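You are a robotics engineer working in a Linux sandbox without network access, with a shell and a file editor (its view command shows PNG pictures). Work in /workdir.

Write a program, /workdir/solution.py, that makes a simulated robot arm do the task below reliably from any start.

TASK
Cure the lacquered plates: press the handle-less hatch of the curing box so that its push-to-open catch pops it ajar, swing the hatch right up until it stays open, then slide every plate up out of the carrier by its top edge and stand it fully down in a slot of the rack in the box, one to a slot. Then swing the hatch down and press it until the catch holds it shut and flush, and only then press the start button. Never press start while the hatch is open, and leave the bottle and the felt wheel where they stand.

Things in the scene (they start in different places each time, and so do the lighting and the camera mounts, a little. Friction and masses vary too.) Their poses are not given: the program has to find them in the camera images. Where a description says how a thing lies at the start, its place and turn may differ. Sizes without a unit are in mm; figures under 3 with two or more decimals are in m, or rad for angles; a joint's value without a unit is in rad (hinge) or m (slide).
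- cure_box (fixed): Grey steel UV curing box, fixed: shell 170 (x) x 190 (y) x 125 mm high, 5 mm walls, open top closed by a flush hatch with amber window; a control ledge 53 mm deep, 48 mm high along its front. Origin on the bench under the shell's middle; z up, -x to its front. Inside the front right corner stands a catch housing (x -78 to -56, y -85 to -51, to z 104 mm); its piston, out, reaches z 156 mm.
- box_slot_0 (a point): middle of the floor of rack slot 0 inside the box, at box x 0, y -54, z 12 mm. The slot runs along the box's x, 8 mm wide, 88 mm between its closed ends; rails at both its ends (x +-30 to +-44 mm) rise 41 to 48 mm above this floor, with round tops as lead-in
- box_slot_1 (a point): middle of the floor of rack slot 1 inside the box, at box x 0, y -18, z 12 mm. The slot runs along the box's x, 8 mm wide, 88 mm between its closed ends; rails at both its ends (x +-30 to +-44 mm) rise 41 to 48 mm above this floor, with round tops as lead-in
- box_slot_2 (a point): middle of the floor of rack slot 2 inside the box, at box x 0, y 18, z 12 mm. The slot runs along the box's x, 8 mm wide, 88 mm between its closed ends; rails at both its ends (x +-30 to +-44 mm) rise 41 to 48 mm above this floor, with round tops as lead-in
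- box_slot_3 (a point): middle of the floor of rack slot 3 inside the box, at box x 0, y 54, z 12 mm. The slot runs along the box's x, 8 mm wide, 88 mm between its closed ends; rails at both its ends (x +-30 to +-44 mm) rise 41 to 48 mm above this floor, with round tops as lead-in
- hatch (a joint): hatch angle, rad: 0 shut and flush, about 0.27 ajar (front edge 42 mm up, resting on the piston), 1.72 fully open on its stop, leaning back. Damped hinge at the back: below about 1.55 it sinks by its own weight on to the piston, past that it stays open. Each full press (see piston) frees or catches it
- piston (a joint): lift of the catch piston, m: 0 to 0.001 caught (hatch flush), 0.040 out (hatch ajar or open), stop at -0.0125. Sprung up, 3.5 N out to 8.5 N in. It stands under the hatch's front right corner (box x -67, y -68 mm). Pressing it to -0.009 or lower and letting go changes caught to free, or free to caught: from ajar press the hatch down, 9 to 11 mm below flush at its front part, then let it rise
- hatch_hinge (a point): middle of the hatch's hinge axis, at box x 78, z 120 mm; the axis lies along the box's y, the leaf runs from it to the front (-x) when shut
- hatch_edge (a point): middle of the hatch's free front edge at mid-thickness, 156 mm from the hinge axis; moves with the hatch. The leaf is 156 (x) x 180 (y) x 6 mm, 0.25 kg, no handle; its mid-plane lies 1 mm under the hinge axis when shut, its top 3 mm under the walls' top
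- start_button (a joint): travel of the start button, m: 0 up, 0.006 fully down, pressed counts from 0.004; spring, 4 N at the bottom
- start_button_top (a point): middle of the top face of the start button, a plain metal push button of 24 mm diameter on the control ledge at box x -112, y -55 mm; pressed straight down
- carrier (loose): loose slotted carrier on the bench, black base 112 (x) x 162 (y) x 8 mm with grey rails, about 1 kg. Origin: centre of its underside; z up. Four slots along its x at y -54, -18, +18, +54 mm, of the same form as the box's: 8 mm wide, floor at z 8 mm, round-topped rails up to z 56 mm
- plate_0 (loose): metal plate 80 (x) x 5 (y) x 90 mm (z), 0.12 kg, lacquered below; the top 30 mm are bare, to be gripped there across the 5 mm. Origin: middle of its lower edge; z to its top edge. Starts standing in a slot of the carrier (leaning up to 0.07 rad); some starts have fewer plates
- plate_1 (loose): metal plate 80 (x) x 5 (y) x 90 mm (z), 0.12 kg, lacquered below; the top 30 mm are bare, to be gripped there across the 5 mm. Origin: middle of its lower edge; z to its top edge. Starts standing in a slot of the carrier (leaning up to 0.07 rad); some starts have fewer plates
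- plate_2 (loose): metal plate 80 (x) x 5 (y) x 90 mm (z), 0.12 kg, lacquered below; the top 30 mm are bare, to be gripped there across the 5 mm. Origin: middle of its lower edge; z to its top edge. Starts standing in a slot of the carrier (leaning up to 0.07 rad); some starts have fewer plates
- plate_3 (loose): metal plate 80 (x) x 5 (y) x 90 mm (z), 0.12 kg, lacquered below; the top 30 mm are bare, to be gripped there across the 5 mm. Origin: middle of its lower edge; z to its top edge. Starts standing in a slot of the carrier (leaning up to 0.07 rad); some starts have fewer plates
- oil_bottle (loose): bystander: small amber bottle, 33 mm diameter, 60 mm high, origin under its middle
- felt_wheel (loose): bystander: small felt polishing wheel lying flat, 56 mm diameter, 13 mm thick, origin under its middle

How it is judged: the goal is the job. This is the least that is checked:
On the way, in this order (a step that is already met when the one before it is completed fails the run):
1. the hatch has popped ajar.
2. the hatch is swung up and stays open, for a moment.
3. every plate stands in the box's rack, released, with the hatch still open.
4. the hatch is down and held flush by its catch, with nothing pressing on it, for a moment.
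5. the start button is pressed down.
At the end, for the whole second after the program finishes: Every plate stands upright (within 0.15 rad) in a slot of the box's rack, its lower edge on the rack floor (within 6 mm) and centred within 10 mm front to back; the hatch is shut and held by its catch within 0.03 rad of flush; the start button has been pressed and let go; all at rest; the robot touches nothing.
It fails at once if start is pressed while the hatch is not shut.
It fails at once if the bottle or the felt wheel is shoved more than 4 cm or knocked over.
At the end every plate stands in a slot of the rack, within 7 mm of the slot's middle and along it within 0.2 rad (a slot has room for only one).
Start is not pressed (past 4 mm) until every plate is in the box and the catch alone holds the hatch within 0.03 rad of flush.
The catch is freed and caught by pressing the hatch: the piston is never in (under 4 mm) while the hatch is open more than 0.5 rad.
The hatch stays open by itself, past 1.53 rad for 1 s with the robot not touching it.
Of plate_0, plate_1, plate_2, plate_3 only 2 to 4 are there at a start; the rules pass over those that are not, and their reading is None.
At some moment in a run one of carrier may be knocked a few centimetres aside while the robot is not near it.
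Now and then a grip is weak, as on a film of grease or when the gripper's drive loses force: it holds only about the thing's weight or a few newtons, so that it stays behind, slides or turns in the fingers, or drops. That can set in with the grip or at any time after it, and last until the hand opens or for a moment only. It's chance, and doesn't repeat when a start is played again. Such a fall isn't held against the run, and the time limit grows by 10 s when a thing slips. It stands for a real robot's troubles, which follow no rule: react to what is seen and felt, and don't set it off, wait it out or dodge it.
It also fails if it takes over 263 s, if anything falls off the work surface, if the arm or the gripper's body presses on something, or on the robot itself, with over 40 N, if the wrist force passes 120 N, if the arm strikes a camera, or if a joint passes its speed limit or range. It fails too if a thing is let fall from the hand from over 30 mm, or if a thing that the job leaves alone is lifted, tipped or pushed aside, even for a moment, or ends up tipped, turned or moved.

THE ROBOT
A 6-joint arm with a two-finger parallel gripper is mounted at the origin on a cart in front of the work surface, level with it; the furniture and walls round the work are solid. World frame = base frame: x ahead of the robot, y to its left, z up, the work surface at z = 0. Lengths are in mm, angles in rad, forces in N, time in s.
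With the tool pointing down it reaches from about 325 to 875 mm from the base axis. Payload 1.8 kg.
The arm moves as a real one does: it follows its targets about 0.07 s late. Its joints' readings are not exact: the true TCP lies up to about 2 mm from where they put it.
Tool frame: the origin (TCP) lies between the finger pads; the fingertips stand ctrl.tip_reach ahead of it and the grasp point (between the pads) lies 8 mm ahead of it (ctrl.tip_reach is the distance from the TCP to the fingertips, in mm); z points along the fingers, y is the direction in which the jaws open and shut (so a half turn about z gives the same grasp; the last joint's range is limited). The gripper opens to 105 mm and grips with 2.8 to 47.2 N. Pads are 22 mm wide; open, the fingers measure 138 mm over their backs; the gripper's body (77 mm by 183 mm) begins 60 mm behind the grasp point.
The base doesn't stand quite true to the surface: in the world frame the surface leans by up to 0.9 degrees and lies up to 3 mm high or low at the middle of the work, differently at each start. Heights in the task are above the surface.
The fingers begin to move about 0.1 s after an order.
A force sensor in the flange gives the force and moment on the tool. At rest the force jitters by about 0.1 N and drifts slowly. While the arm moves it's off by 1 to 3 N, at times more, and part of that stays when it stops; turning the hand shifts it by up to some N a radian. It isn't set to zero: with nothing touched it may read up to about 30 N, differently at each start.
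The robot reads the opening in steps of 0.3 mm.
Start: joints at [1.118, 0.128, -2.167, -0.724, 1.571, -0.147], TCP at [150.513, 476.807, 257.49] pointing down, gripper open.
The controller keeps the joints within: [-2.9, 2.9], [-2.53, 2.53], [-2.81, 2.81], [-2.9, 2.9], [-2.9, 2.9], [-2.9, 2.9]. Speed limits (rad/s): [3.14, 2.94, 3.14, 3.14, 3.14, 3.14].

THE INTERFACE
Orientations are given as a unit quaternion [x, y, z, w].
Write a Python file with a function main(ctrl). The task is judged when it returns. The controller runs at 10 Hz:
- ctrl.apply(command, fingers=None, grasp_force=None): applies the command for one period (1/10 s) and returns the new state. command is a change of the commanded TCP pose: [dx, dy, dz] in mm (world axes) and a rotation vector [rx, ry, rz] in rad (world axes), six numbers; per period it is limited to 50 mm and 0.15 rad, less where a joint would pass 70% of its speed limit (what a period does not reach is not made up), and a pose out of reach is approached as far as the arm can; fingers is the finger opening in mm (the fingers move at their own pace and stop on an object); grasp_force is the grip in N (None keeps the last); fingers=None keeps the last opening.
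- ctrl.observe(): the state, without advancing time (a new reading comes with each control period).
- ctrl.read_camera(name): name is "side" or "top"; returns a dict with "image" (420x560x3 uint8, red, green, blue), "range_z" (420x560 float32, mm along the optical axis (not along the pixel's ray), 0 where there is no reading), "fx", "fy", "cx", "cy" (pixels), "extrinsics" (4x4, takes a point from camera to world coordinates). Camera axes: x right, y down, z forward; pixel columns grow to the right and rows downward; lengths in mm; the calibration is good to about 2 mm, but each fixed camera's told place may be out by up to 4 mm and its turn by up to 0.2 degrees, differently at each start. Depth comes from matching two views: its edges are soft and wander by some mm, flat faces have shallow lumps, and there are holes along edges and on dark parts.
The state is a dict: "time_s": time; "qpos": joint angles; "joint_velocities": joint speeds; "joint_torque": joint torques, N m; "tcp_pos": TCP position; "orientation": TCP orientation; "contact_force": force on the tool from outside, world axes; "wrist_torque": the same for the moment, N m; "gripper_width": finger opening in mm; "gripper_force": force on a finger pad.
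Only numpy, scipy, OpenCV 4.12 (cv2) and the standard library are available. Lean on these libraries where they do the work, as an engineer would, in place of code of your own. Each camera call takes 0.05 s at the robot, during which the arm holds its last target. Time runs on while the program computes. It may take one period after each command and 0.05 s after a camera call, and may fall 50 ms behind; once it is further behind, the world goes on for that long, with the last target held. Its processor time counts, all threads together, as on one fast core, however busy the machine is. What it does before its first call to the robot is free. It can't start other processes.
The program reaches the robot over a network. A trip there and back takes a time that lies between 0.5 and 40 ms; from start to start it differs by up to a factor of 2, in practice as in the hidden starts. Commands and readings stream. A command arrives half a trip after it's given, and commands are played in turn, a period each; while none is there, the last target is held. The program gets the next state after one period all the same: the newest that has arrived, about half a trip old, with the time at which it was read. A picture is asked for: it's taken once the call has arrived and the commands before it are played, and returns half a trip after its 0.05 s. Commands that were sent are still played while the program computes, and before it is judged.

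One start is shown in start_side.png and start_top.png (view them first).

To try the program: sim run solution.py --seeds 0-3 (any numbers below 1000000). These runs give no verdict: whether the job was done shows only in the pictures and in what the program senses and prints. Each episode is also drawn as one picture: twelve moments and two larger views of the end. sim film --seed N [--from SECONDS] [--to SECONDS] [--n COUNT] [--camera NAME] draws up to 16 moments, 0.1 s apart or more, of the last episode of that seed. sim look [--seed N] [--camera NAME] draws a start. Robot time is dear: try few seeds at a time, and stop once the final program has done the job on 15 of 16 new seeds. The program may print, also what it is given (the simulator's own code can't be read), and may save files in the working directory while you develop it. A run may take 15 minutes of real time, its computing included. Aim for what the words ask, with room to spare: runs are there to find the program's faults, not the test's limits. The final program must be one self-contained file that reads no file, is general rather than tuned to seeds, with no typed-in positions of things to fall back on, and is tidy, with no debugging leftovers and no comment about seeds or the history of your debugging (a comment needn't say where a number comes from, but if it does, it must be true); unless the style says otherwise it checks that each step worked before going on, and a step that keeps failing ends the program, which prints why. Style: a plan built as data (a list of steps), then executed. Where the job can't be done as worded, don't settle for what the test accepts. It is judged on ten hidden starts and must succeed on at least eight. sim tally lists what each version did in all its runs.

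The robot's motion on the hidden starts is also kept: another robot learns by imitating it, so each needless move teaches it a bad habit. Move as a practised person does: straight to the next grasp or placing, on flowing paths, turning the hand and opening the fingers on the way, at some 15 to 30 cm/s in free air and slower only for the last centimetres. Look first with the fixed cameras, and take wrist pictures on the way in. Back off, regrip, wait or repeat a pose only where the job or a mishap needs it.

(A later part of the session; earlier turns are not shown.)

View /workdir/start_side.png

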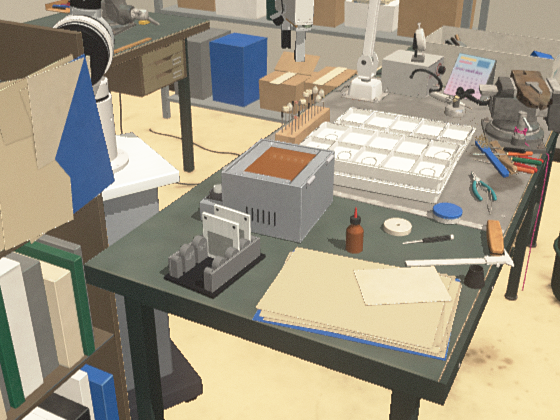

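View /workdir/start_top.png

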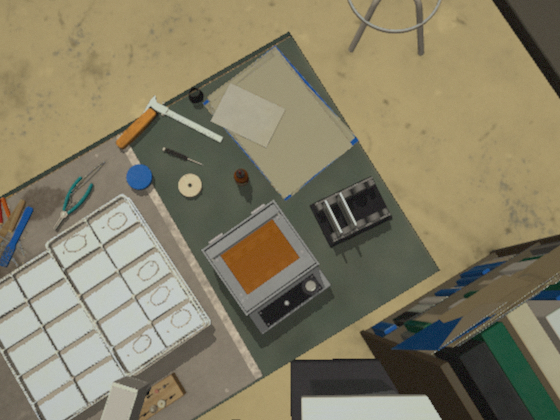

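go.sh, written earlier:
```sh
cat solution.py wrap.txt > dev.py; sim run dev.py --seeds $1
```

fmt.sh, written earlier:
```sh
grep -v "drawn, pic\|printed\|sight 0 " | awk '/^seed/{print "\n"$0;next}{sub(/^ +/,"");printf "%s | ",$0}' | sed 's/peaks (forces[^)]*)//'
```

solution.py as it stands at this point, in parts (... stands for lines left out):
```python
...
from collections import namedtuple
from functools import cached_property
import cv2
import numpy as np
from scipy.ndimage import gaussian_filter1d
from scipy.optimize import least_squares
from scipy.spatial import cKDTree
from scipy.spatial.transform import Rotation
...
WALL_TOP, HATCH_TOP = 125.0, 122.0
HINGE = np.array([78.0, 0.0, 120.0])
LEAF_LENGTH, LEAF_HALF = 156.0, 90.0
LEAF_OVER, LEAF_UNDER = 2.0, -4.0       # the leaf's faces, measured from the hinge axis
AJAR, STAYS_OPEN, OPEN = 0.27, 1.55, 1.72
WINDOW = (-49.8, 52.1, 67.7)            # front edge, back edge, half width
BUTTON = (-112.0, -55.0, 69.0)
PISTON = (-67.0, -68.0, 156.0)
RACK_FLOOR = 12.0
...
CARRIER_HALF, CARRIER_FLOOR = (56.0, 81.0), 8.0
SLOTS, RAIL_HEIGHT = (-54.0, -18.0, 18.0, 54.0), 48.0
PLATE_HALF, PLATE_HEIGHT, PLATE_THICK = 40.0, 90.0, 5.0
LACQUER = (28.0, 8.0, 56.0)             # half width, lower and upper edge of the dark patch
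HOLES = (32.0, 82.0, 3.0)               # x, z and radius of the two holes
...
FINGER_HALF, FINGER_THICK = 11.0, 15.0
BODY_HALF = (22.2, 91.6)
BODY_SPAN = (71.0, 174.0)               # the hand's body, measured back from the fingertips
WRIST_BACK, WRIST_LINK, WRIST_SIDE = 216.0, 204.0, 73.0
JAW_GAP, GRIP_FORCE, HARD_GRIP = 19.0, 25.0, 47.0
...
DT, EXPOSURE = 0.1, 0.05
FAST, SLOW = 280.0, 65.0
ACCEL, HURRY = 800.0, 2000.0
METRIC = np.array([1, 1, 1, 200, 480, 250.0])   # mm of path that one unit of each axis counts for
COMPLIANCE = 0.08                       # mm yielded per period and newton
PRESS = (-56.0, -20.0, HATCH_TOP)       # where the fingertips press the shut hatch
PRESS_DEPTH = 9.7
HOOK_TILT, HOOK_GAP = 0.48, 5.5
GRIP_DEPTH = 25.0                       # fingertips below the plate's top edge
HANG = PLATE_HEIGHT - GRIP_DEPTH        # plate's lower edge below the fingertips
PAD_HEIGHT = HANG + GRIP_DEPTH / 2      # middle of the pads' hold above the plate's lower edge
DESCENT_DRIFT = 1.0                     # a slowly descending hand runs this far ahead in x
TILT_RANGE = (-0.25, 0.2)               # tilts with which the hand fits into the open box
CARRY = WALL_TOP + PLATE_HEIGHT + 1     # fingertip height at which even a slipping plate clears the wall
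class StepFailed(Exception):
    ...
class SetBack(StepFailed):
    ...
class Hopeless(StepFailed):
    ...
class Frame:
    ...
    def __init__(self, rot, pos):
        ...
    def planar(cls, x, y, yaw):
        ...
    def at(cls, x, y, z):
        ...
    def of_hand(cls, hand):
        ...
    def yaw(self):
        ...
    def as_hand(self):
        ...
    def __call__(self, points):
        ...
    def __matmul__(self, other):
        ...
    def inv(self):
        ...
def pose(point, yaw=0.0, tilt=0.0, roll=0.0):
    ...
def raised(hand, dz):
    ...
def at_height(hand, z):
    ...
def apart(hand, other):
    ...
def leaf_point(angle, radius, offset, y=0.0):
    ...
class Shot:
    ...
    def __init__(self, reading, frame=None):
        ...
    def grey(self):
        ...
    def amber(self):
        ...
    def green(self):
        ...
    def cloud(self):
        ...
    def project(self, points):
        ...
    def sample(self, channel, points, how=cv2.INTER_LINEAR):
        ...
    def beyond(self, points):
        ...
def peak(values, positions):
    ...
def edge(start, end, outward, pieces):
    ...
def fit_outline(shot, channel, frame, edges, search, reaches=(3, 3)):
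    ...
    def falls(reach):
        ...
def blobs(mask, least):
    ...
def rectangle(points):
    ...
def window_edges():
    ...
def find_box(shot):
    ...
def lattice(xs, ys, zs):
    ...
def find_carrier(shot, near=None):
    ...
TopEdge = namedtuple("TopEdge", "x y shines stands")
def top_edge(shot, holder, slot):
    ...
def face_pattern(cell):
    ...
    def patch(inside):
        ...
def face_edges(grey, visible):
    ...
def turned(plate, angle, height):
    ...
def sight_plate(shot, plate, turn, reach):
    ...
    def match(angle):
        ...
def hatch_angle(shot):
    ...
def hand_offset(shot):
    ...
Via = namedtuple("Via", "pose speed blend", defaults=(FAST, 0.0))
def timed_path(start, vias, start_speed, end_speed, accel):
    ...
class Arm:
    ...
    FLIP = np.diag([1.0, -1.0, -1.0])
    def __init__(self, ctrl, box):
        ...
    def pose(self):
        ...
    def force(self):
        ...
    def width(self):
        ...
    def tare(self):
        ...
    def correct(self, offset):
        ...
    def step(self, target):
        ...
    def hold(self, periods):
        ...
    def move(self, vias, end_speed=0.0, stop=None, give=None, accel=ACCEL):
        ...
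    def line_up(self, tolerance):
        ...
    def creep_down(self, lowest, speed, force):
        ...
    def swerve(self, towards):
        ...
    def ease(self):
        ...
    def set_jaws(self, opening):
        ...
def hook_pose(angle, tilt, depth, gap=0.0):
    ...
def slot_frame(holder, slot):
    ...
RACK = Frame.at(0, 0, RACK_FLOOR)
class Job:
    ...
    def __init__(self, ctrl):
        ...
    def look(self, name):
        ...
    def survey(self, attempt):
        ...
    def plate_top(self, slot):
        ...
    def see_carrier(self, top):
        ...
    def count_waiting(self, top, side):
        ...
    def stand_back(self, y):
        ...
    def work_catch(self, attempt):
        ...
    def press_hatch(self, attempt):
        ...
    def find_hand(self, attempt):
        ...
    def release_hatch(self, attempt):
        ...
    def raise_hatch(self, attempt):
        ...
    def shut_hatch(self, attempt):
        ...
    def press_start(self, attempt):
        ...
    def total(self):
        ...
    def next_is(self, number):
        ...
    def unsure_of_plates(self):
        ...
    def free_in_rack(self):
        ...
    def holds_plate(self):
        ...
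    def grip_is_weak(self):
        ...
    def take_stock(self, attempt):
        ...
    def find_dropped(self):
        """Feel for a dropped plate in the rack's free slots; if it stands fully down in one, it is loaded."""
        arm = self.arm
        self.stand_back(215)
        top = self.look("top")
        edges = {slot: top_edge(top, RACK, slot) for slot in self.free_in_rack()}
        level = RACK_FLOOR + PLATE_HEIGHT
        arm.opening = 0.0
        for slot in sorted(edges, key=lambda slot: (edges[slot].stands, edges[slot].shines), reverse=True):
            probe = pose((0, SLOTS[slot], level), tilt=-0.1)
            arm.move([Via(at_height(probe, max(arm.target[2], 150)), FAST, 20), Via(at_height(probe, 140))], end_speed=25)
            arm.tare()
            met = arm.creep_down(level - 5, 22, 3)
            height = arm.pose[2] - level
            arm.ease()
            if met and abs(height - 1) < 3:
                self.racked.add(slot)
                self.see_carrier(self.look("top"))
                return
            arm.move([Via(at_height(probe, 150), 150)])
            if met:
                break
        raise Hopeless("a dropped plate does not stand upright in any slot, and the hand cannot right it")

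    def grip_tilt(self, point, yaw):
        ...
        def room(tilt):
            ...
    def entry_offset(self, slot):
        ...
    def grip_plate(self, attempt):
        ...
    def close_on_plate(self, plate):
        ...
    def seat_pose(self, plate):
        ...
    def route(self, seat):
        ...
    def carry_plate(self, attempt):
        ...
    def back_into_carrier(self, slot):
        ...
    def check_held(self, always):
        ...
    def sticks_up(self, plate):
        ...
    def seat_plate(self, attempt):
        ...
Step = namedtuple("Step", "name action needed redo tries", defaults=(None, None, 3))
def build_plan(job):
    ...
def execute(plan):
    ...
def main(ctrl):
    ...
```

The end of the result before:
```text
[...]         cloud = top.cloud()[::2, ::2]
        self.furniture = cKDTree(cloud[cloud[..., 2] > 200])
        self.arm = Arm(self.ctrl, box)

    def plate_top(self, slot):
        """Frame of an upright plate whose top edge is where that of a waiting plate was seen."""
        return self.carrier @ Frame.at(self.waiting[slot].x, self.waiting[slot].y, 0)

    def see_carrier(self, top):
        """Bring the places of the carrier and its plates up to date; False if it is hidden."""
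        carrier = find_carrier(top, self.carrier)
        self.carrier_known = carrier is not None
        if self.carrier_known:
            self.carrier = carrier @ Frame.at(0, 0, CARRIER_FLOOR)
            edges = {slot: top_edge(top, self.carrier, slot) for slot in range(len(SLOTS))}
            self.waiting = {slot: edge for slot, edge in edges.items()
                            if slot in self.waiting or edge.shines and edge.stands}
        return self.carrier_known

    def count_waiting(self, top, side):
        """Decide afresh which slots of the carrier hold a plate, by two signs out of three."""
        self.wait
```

```bash
cd /workdir && python3 - <<'E'
s=open('solution.py').read()
a="""            arm.move([Via(at_height(probe, max(arm.target[2], 150)), FAST, 20), Via(at_height(probe, 140))], end_speed=25)
"""
b="""            over = at_height(probe, max(arm.target[2], 150))
            arm.move([Via(over, FAST, 20), Via(at_height(probe, 140))], end_speed=25)
"""
assert a in s
open('solution.py','w').write(s.replace(a,b))
E
sed -n '615,742p' solution.py; cat wrap.txt; rm -f old/*; mv data/run_* old/ 2>/dev/null; sh go.sh 100-103 | sh fmt.sh
```

```text
        shot.hand = before + share * (arm.pose - before)
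        return shot

    def survey(self, attempt):
        top, side = self.ctrl.read_camera("top"), self.ctrl.read_camera("side")
        box = find_box(Shot(top))
        view = Shot(side)
        self.box_for = {"top": box, "side": fit_outline(view, view.amber, box, window_edges(), 28, (6, 4))[0]}
        top, side = Shot(top, box), Shot(side, self.box_for["side"])
        if not self.see_carrier(top):
            raise StepFailed("the carrier is not to be seen")
        self.count_waiting(top, side)
        if not self.waiting:
            raise StepFailed("there are no plates in the carrier")
        self.count = len(self.waiting)
        plates = [self.plate_top(slot) for slot in self.waiting]
        self.side_bias = np.median([sight_plate(side, plate, 0, 9)[0].pos - plate.pos for plate in plates], axis=0)
        cloud = top.cloud()[::2, ::2]
        self.furniture = cKDTree(cloud[cloud[..., 2] > 200])
        self.arm = Arm(self.ctrl, box)

    def plate_top(self, slot):
        """Frame of an upright plate whose top edge is where that of a waiting plate was seen."""
        return self.carrier @ Frame.at(self.waiting[slot].x, self.waiting[slot].y, 0)

    def see_carrier(self, top):
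        """Bring the places of the carrier and its plates up to date; False if it is hidden."""
        carrier = find_carrier(top, self.carrier)
        self.carrier_known = carrier is not None
        if self.carrier_known:
            self.carrier = carrier @ Frame.at(0, 0, CARRIER_FLOOR)
            edges = {slot: top_edge(top, self.carrier, slot) for slot in range(len(SLOTS))}
            self.waiting = {slot: edge for slot, edge in edges.items()
                            if slot in self.waiting or edge.shines and edge.stands}
        return self.carrier_known

    def count_waiting(self, top, side):
        """Decide afresh which slots of the carrier hold a plate, by two signs out of three."""
        self.waiting = {slot: top_edge(top, self.carrier, slot) for slot in range(len(SLOTS))}
        self.waiting = {slot: edge for slot, edge in self.waiting.items()
                        if edge.shines + edge.stands + (sight_plate(side, self.plate_top(slot), 0, 6)[1] > 0.3) >= 2}

    def stand_back(self, y):
        """Take the hand up and over to `y`, out of the top camera's way."""
        arm = self.arm
        here, aside = arm.target, pose((-5, y, 185))
        if apart(here, aside) > 5:
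            arm.opening = JAW_GAP
            arm.move([Via(at_height(here, max(here[2], 185)), 200, 30), Via(aside)])

    # ---- hatch and button

    def work_catch(self, attempt):
        """From contact with the hatch, press it far enough to work the catch."""
        self.arm.creep_down(HATCH_TOP - PRESS_DEPTH - attempt, 18, 18)
        self.arm.hold(1)

    def press_hatch(self, attempt):
        """Press the shut hatch; the first touch also gives the box's true height."""
        arm = self.arm
        arm.opening = 0.0
        arm.move([Via(raised(pose(PRESS), 70), FAST, 60), Via(raised(pose(PRESS), 10))], end_speed=20)
        arm.tare()
        if not arm.creep_down(HATCH_TOP - 14, 14, 3.5):
            raise StepFailed("the hatch was not met")
        again, self.touched = self.touched, True
        if not again:
            arm.correct(np.array([0, 0, HATCH_TOP - 1.0 - arm.pose[2]]))
        self.work_catch(int(again))

    def find_hand(self, attempt):
        """Tie the arm to the top camera by a picture of the resting hand."""
        if attempt:
            self.arm.move([Via(at_height(self.arm.target, 185), 150, 15), Via(pose((PRESS[0], -45 * attempt, 185)))])
            self.arm.hold(3)
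        offset = hand_offset(self.look("top"))
        if offset is None:
            raise StepFailed("the hand is not to be seen")
        self.arm.correct(offset)
        self.hand_found = True

    def release_hatch(self, attempt):
        """Let the hatch rise, and bring the fingers round in front of its edge meanwhile."""
        arm = self.arm
        ready = hook_pose(AJAR, HOOK_TILT, -8, HOOK_GAP)
        arm.move([Via(raised(arm.target, 14), 70), Via(pose((PRESS[0] - 6, PRESS[1], 180), tilt=0.15), FAST, 20),
                  Via(raised(ready, 10), FAST, 12), Via(ready)], end_speed=30)
        if hatch_angle(self.look("side")) < AJAR / 2:
            raise SetBack("the hatch did not pop ajar")

    def raise_hatch(self, attempt):
        """Hook the fingertips under the edge and follow its arc.

        The pads cling to the edge, so while they push mostly towards the hinge they must
        only ever slide outwards along it, or they would wedge.
        """
        arm = self.arm
        if attempt:
            ready = hook_pose(AJAR, HOOK_TILT, -8, HOOK_GAP)
            arm.move([Via(pose((-20, PRESS[1], 290)), FAST, 40),
                      Via(pose((-95, PRESS[1], 215), tilt=0.2), 150, 20), Via(ready)])
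        arm.tare()
        vias = [Via(hook_pose(AJAR, HOOK_TILT, 19 + attempt, HOOK_GAP), 80, 4)]
        for angle in np.linspace(AJAR + 0.1, OPEN - 0.05, 14):
            tilt = np.interp(angle, [0.65, 1.55], [HOOK_TILT, 0])
            depth = np.interp(angle, [0.37, 0.65, 1.3], [14, 11.5, 18]) + 2 * attempt
            vias.append(Via(hook_pose(angle, tilt, depth), np.interp(angle, [0.4, 0.8], [100, 240]), 15))
        arm.move(vias, give=(9, np.inf, 9))
        if hatch_angle(self.look("side")) < STAYS_OPEN:
            raise StepFailed("the hatch is not up")
        self.see_carrier(self.look("top"))

    def shut_hatch(self, attempt):
        """Reach behind the hatch, draw it forward, follow it down and press it home."""
        arm = self.arm
        press = pose(PRESS)
        if attempt and hatch_angle(self.look("side")) < 1.0:
            arm.move([Via(at_height(arm.target, 190), FAST, 20), Via(raised(press, 68), FAST, 20),
                      Via(raised(press, 50))], end_speed=80)
        else:
            behind = pose(leaf_point(OPEN, LEAF_LENGTH, LEAF_OVER, PRESS[1]) + [FINGER_HALF + 11, 0, 0])
            arm.move([Via(at_height(arm.target, max(arm.target[2] + 5, WALL_TOP)), 200)], end_speed=200)
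            arm.opening = 0.0
            vias = [Via(raised(arm.target, 25), FAST, 20), Via(pose((45, PRESS[1], behind[2] + 22)), FAST, 35),
                    Via(raised(behind, 22), FAST, 18), Via(raised(behind, -20), FAST, 12)]
            for angle in np.linspace(STAYS_OPEN, AJAR + 0.15, 10):
                vias.append(Via(pose(leaf_point(angle, 140, LEAF_OVER, PRESS[1]) + [FINGER_HALF, 0, 0]), 200, 15))
            arm.move(vias, end_speed=150)


# ---- development logging
import pickle as _pk, os as _os, sys as _sys, traceback as _tb
_main = main
DROP = None
DROPZ = 150
def _spy(cls,name,fmt):
    f=getattr(cls,name)
    def g(self,*a,**k):
        pre=getattr(self,'carrier',None); r=f(self,*a,**k); m=fmt(self,pre)
        if m: print('   ',m)
        return r
    setattr(cls,name,g)
_spy(Job,'survey',lambda j,p:f'box {j.arm.box.pos.round()} plates {list(j.waiting)} bias {j.side_bias.round(1)}')
_spy(Job,'see_carrier',lambda j,p:'HIDDEN' if not j.carrier_known else p is not None and np.linalg.norm(p.pos-j.carrier.pos)>3 and f'KNOCK {(j.carrier.pos-p.pos).round()}')
_spy(Job,'work_catch',lambda j,p:f'catch {j.arm.pose[2]:.1f} {j.arm.force[2]:.0f}N')
_spy(Job,'seat_plate',lambda j,p:f'seat {j.slot} {(j.arm.pose-j.seat_pose(slot_frame(RACK,j.slot)))[:3].round(1)} tilt {j.arm.target[4]:.2f} z {j.arm.pose[2]:.0f}')
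def _rack(j,p):
    if not (DROP and DROP.get('rack')): return
    t=j.look('top');return 'rack '+str({k:(round(float(e.x),1),round(float(e.y-SLOTS[k]),1)) for k in j.racked for e in [top_edge(t,RACK,k)]})
_spy(Job,'close_on_plate',_rack)
_sp=sight_plate
def sight_plate(shot,plate,turn,reach):
    r=_sp(shot,plate,turn,reach)
    if reach>=30: print('    sight',turn,(plate.inv()@r[0]).as_hand()[[0,2,4]].round(2),round(r[1],2))
    return r
class _Log:
    def __init__(s, c):
        s.c, s.tip_reach = c, c.tip_reach
        s.f = None; s.k=None; s.wait=0
    def _w(s, x):
        _pk.dump(x, s.f); s.f.flush()
    def _who(s):
        f=_sys._getframe(2);n=[];arm=None
        while f:
            n.append(f.f_code.co_name);o=f.f_locals.get('self')
            if type(o).__name__=='Job' and getattr(o,'arm',None) is not None: arm=o.arm
            f=f.f_back
        return n[:n.index('main')],arm
    def observe(s):
        st=s.c.observe()
        return dict(st,gripper_force=s.st['gripper_force'],gripper_width=s.st['gripper_width']) if s.k is not None else st
    def apply(s, cmd, fingers=None, grasp_force=None):
        n,a=s._who()
        if s.wait and 'grip_plate' in n:
            for _ in range(s.wait): s.c.apply(np.zeros(6))
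            s.wait=0
        if DROP and s.k is None and 'carry_plate' in n and s.dy and a.target[1]>s.dy[0][0] and a.target[2]>s.dy[0][1]:
            s.k=0; s.mode=s.dy.pop(0)[2]; print('FAKE',s.mode,a.target[:3].round())
        if s.k is not None and (fingers or s.mode=='moment' and s.k>=2): s.k=None
        drop=s.k is not None and s.mode=='drop'
        st = s.c.apply(cmd, fingers=9.0 if drop and s.k>=2 else fingers, grasp_force=grasp_force)
        if s.k is not None:
            s.k+=1; gone=drop and s.k>=4; st=dict(st,gripper_force=0.0 if gone else 5.0, gripper_width=.5 if gone else 5.0)
        s.st=st
        pass;s._w(('s', n, st, np.array(cmd), fingers, a.box.rot, a.box.pos, a.target, a.zero))
        return st
    def read_camera(s, name):
        r = s.c.read_camera(name);st=s.c.observe()
        if s.f is None:
            tag='%d'%(abs(r['extrinsics'][0,3])*1000)
            s.f=open(f'data/run_{tag}.pkl','wb');print('LOG',tag); s.dy=DROP and DROP.get(tag); s.wait=DROP.get('w'+tag,0) if DROP else 0
        n,a=s._who();s._w(('c', n, st, name, r, a and (a.box.rot,a.box.pos,a.pose)))
        return r
def main(ctrl):
    try: _main(_Log(ctrl))
    except Exception: print(_tb.format_exc()[-700:])

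seed 100: ran (37.89 s, 0.33 s of it while the program computed)
: {'wrist_N': 21.84, 'joint_speed': 0.61} | LOG 353623 | box [448. 263.  -4.] plates [0, 2, 3] bias [-0.9 -0.1  0.7] | catch 112.4 10N | sight 0.4 [0.08 1.79 0.  ] 0.89 | seat 2 [-0.1  0.1 -1. ] tilt -0.10 z 75 | sight 0.4 [-0.87  1.7   0.  ] 0.83 | KNOCK [ 25. -16.   0.] | seat 1 [-0.5  0.2 -1.5] tilt -0.10 z 75 | The grip has gone weak. | sight 0.4 [-1.37  1.85  0.  ] 0.79 | seat 0 [ 0.1  1.  -0.9] tilt -0.10 z 76 | catch 112.4 8N | The plates are in the box, the hatch is shut and start has been pressed. | 
seed 101: ran (53.43 s, 0.43 s of it while the program computed)
: {'wrist_N': 35.28, 'joint_speed': 0.61} | LOG 334353 | box [478. 276.  -0.] plates [0, 1, 2, 3] bias [ 1.4 -0.1  3.5] | catch 112.4 9N | Could not let the hatch pop ajar yet: the hatch did not pop ajar. | catch 109.1 21N | Could not let the hatch pop ajar yet: the hatch did not pop ajar. | catch 111.4 10N | sight 0.4 [-3.08 -1.2  -0.  ] 0.75 | seat 3 [-0.   0.7 -0.9] tilt -0.10 z 75 | sight 0.4 [-1.21 -0.91  0.  ] 0.81 | KNOCK [-19.  26.   0.] | seat 2 [ 0.   0.6 -0.9] tilt -0.10 z 75 | sight 0.4 [-1.46 -0.47 -0.  ] 0.79 | seat 1 [ 0.1  0.6 -0.8] tilt -0.10 z 75 | sight 0.4 [-1.18  0.86 -0.  ] 0.65 | seat 0 [ 0.1  0.5 -0.8] tilt -0.10 z 75 | catch 112.4 8N | The plates are in the box, the hatch is shut and start has been pressed. | 
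seed 102: ran (36.39 s, 0.33 s of it while the program computed)
: {'wrist_N': 15.15, 'joint_speed': 0.63} | LOG 378203 | box [467. 264.   2.] plates [1, 2, 3] bias [0.2 0.  3.3] | catch 112.4 10N | sight 0.4 [-2.37 -0.12 -0.  ] 0.73 | seat 2 [-0.   0.3 -0.9] tilt -0.10 z 75 | sight 0.4 [-1.62 -0.02 -0.  ] 0.81 | seat 1 [ 0.1  0.3 -0.9] tilt -0.10 z 75 | sight 0.4 [-1.53  0.98 -0.  ] 0.7 | seat 0 [-0.   0.2 -1. ] tilt -0.10 z 75 | catch 112.7 9N | The plates are in the box, the hatch is shut and start has been pressed. | 
seed 103: ran (36.2 s, 0.37 s of it while the program computed)
: {'wrist_N': 16.31, 'joint_speed': 0.61} | LOG 350358 | box [465. 252.  -8.] plates [1, 2, 3] bias [ 0.7  0.  -0.8] | catch 112.4 10N | sight 0.4 [-0.8   0.78  0.  ] 0.54 | seat 2 [-0.2  0.2 -1.2] tilt -0.10 z 75 | sight 0.4 [-0.87  1.86  0.  ] 0.6 | seat 1 [-0.1  0.1 -1.1] tilt -0.10 z 75 | sight 0.4 [-0.89  1.09  0.  ] 0.47 | seat 0 [-0.1  0.1 -1. ] tilt -0.10 z 75 | catch 112.4 9N | The plates are in the box, the hatch is shut and start has been pressed. | 4 run |
```

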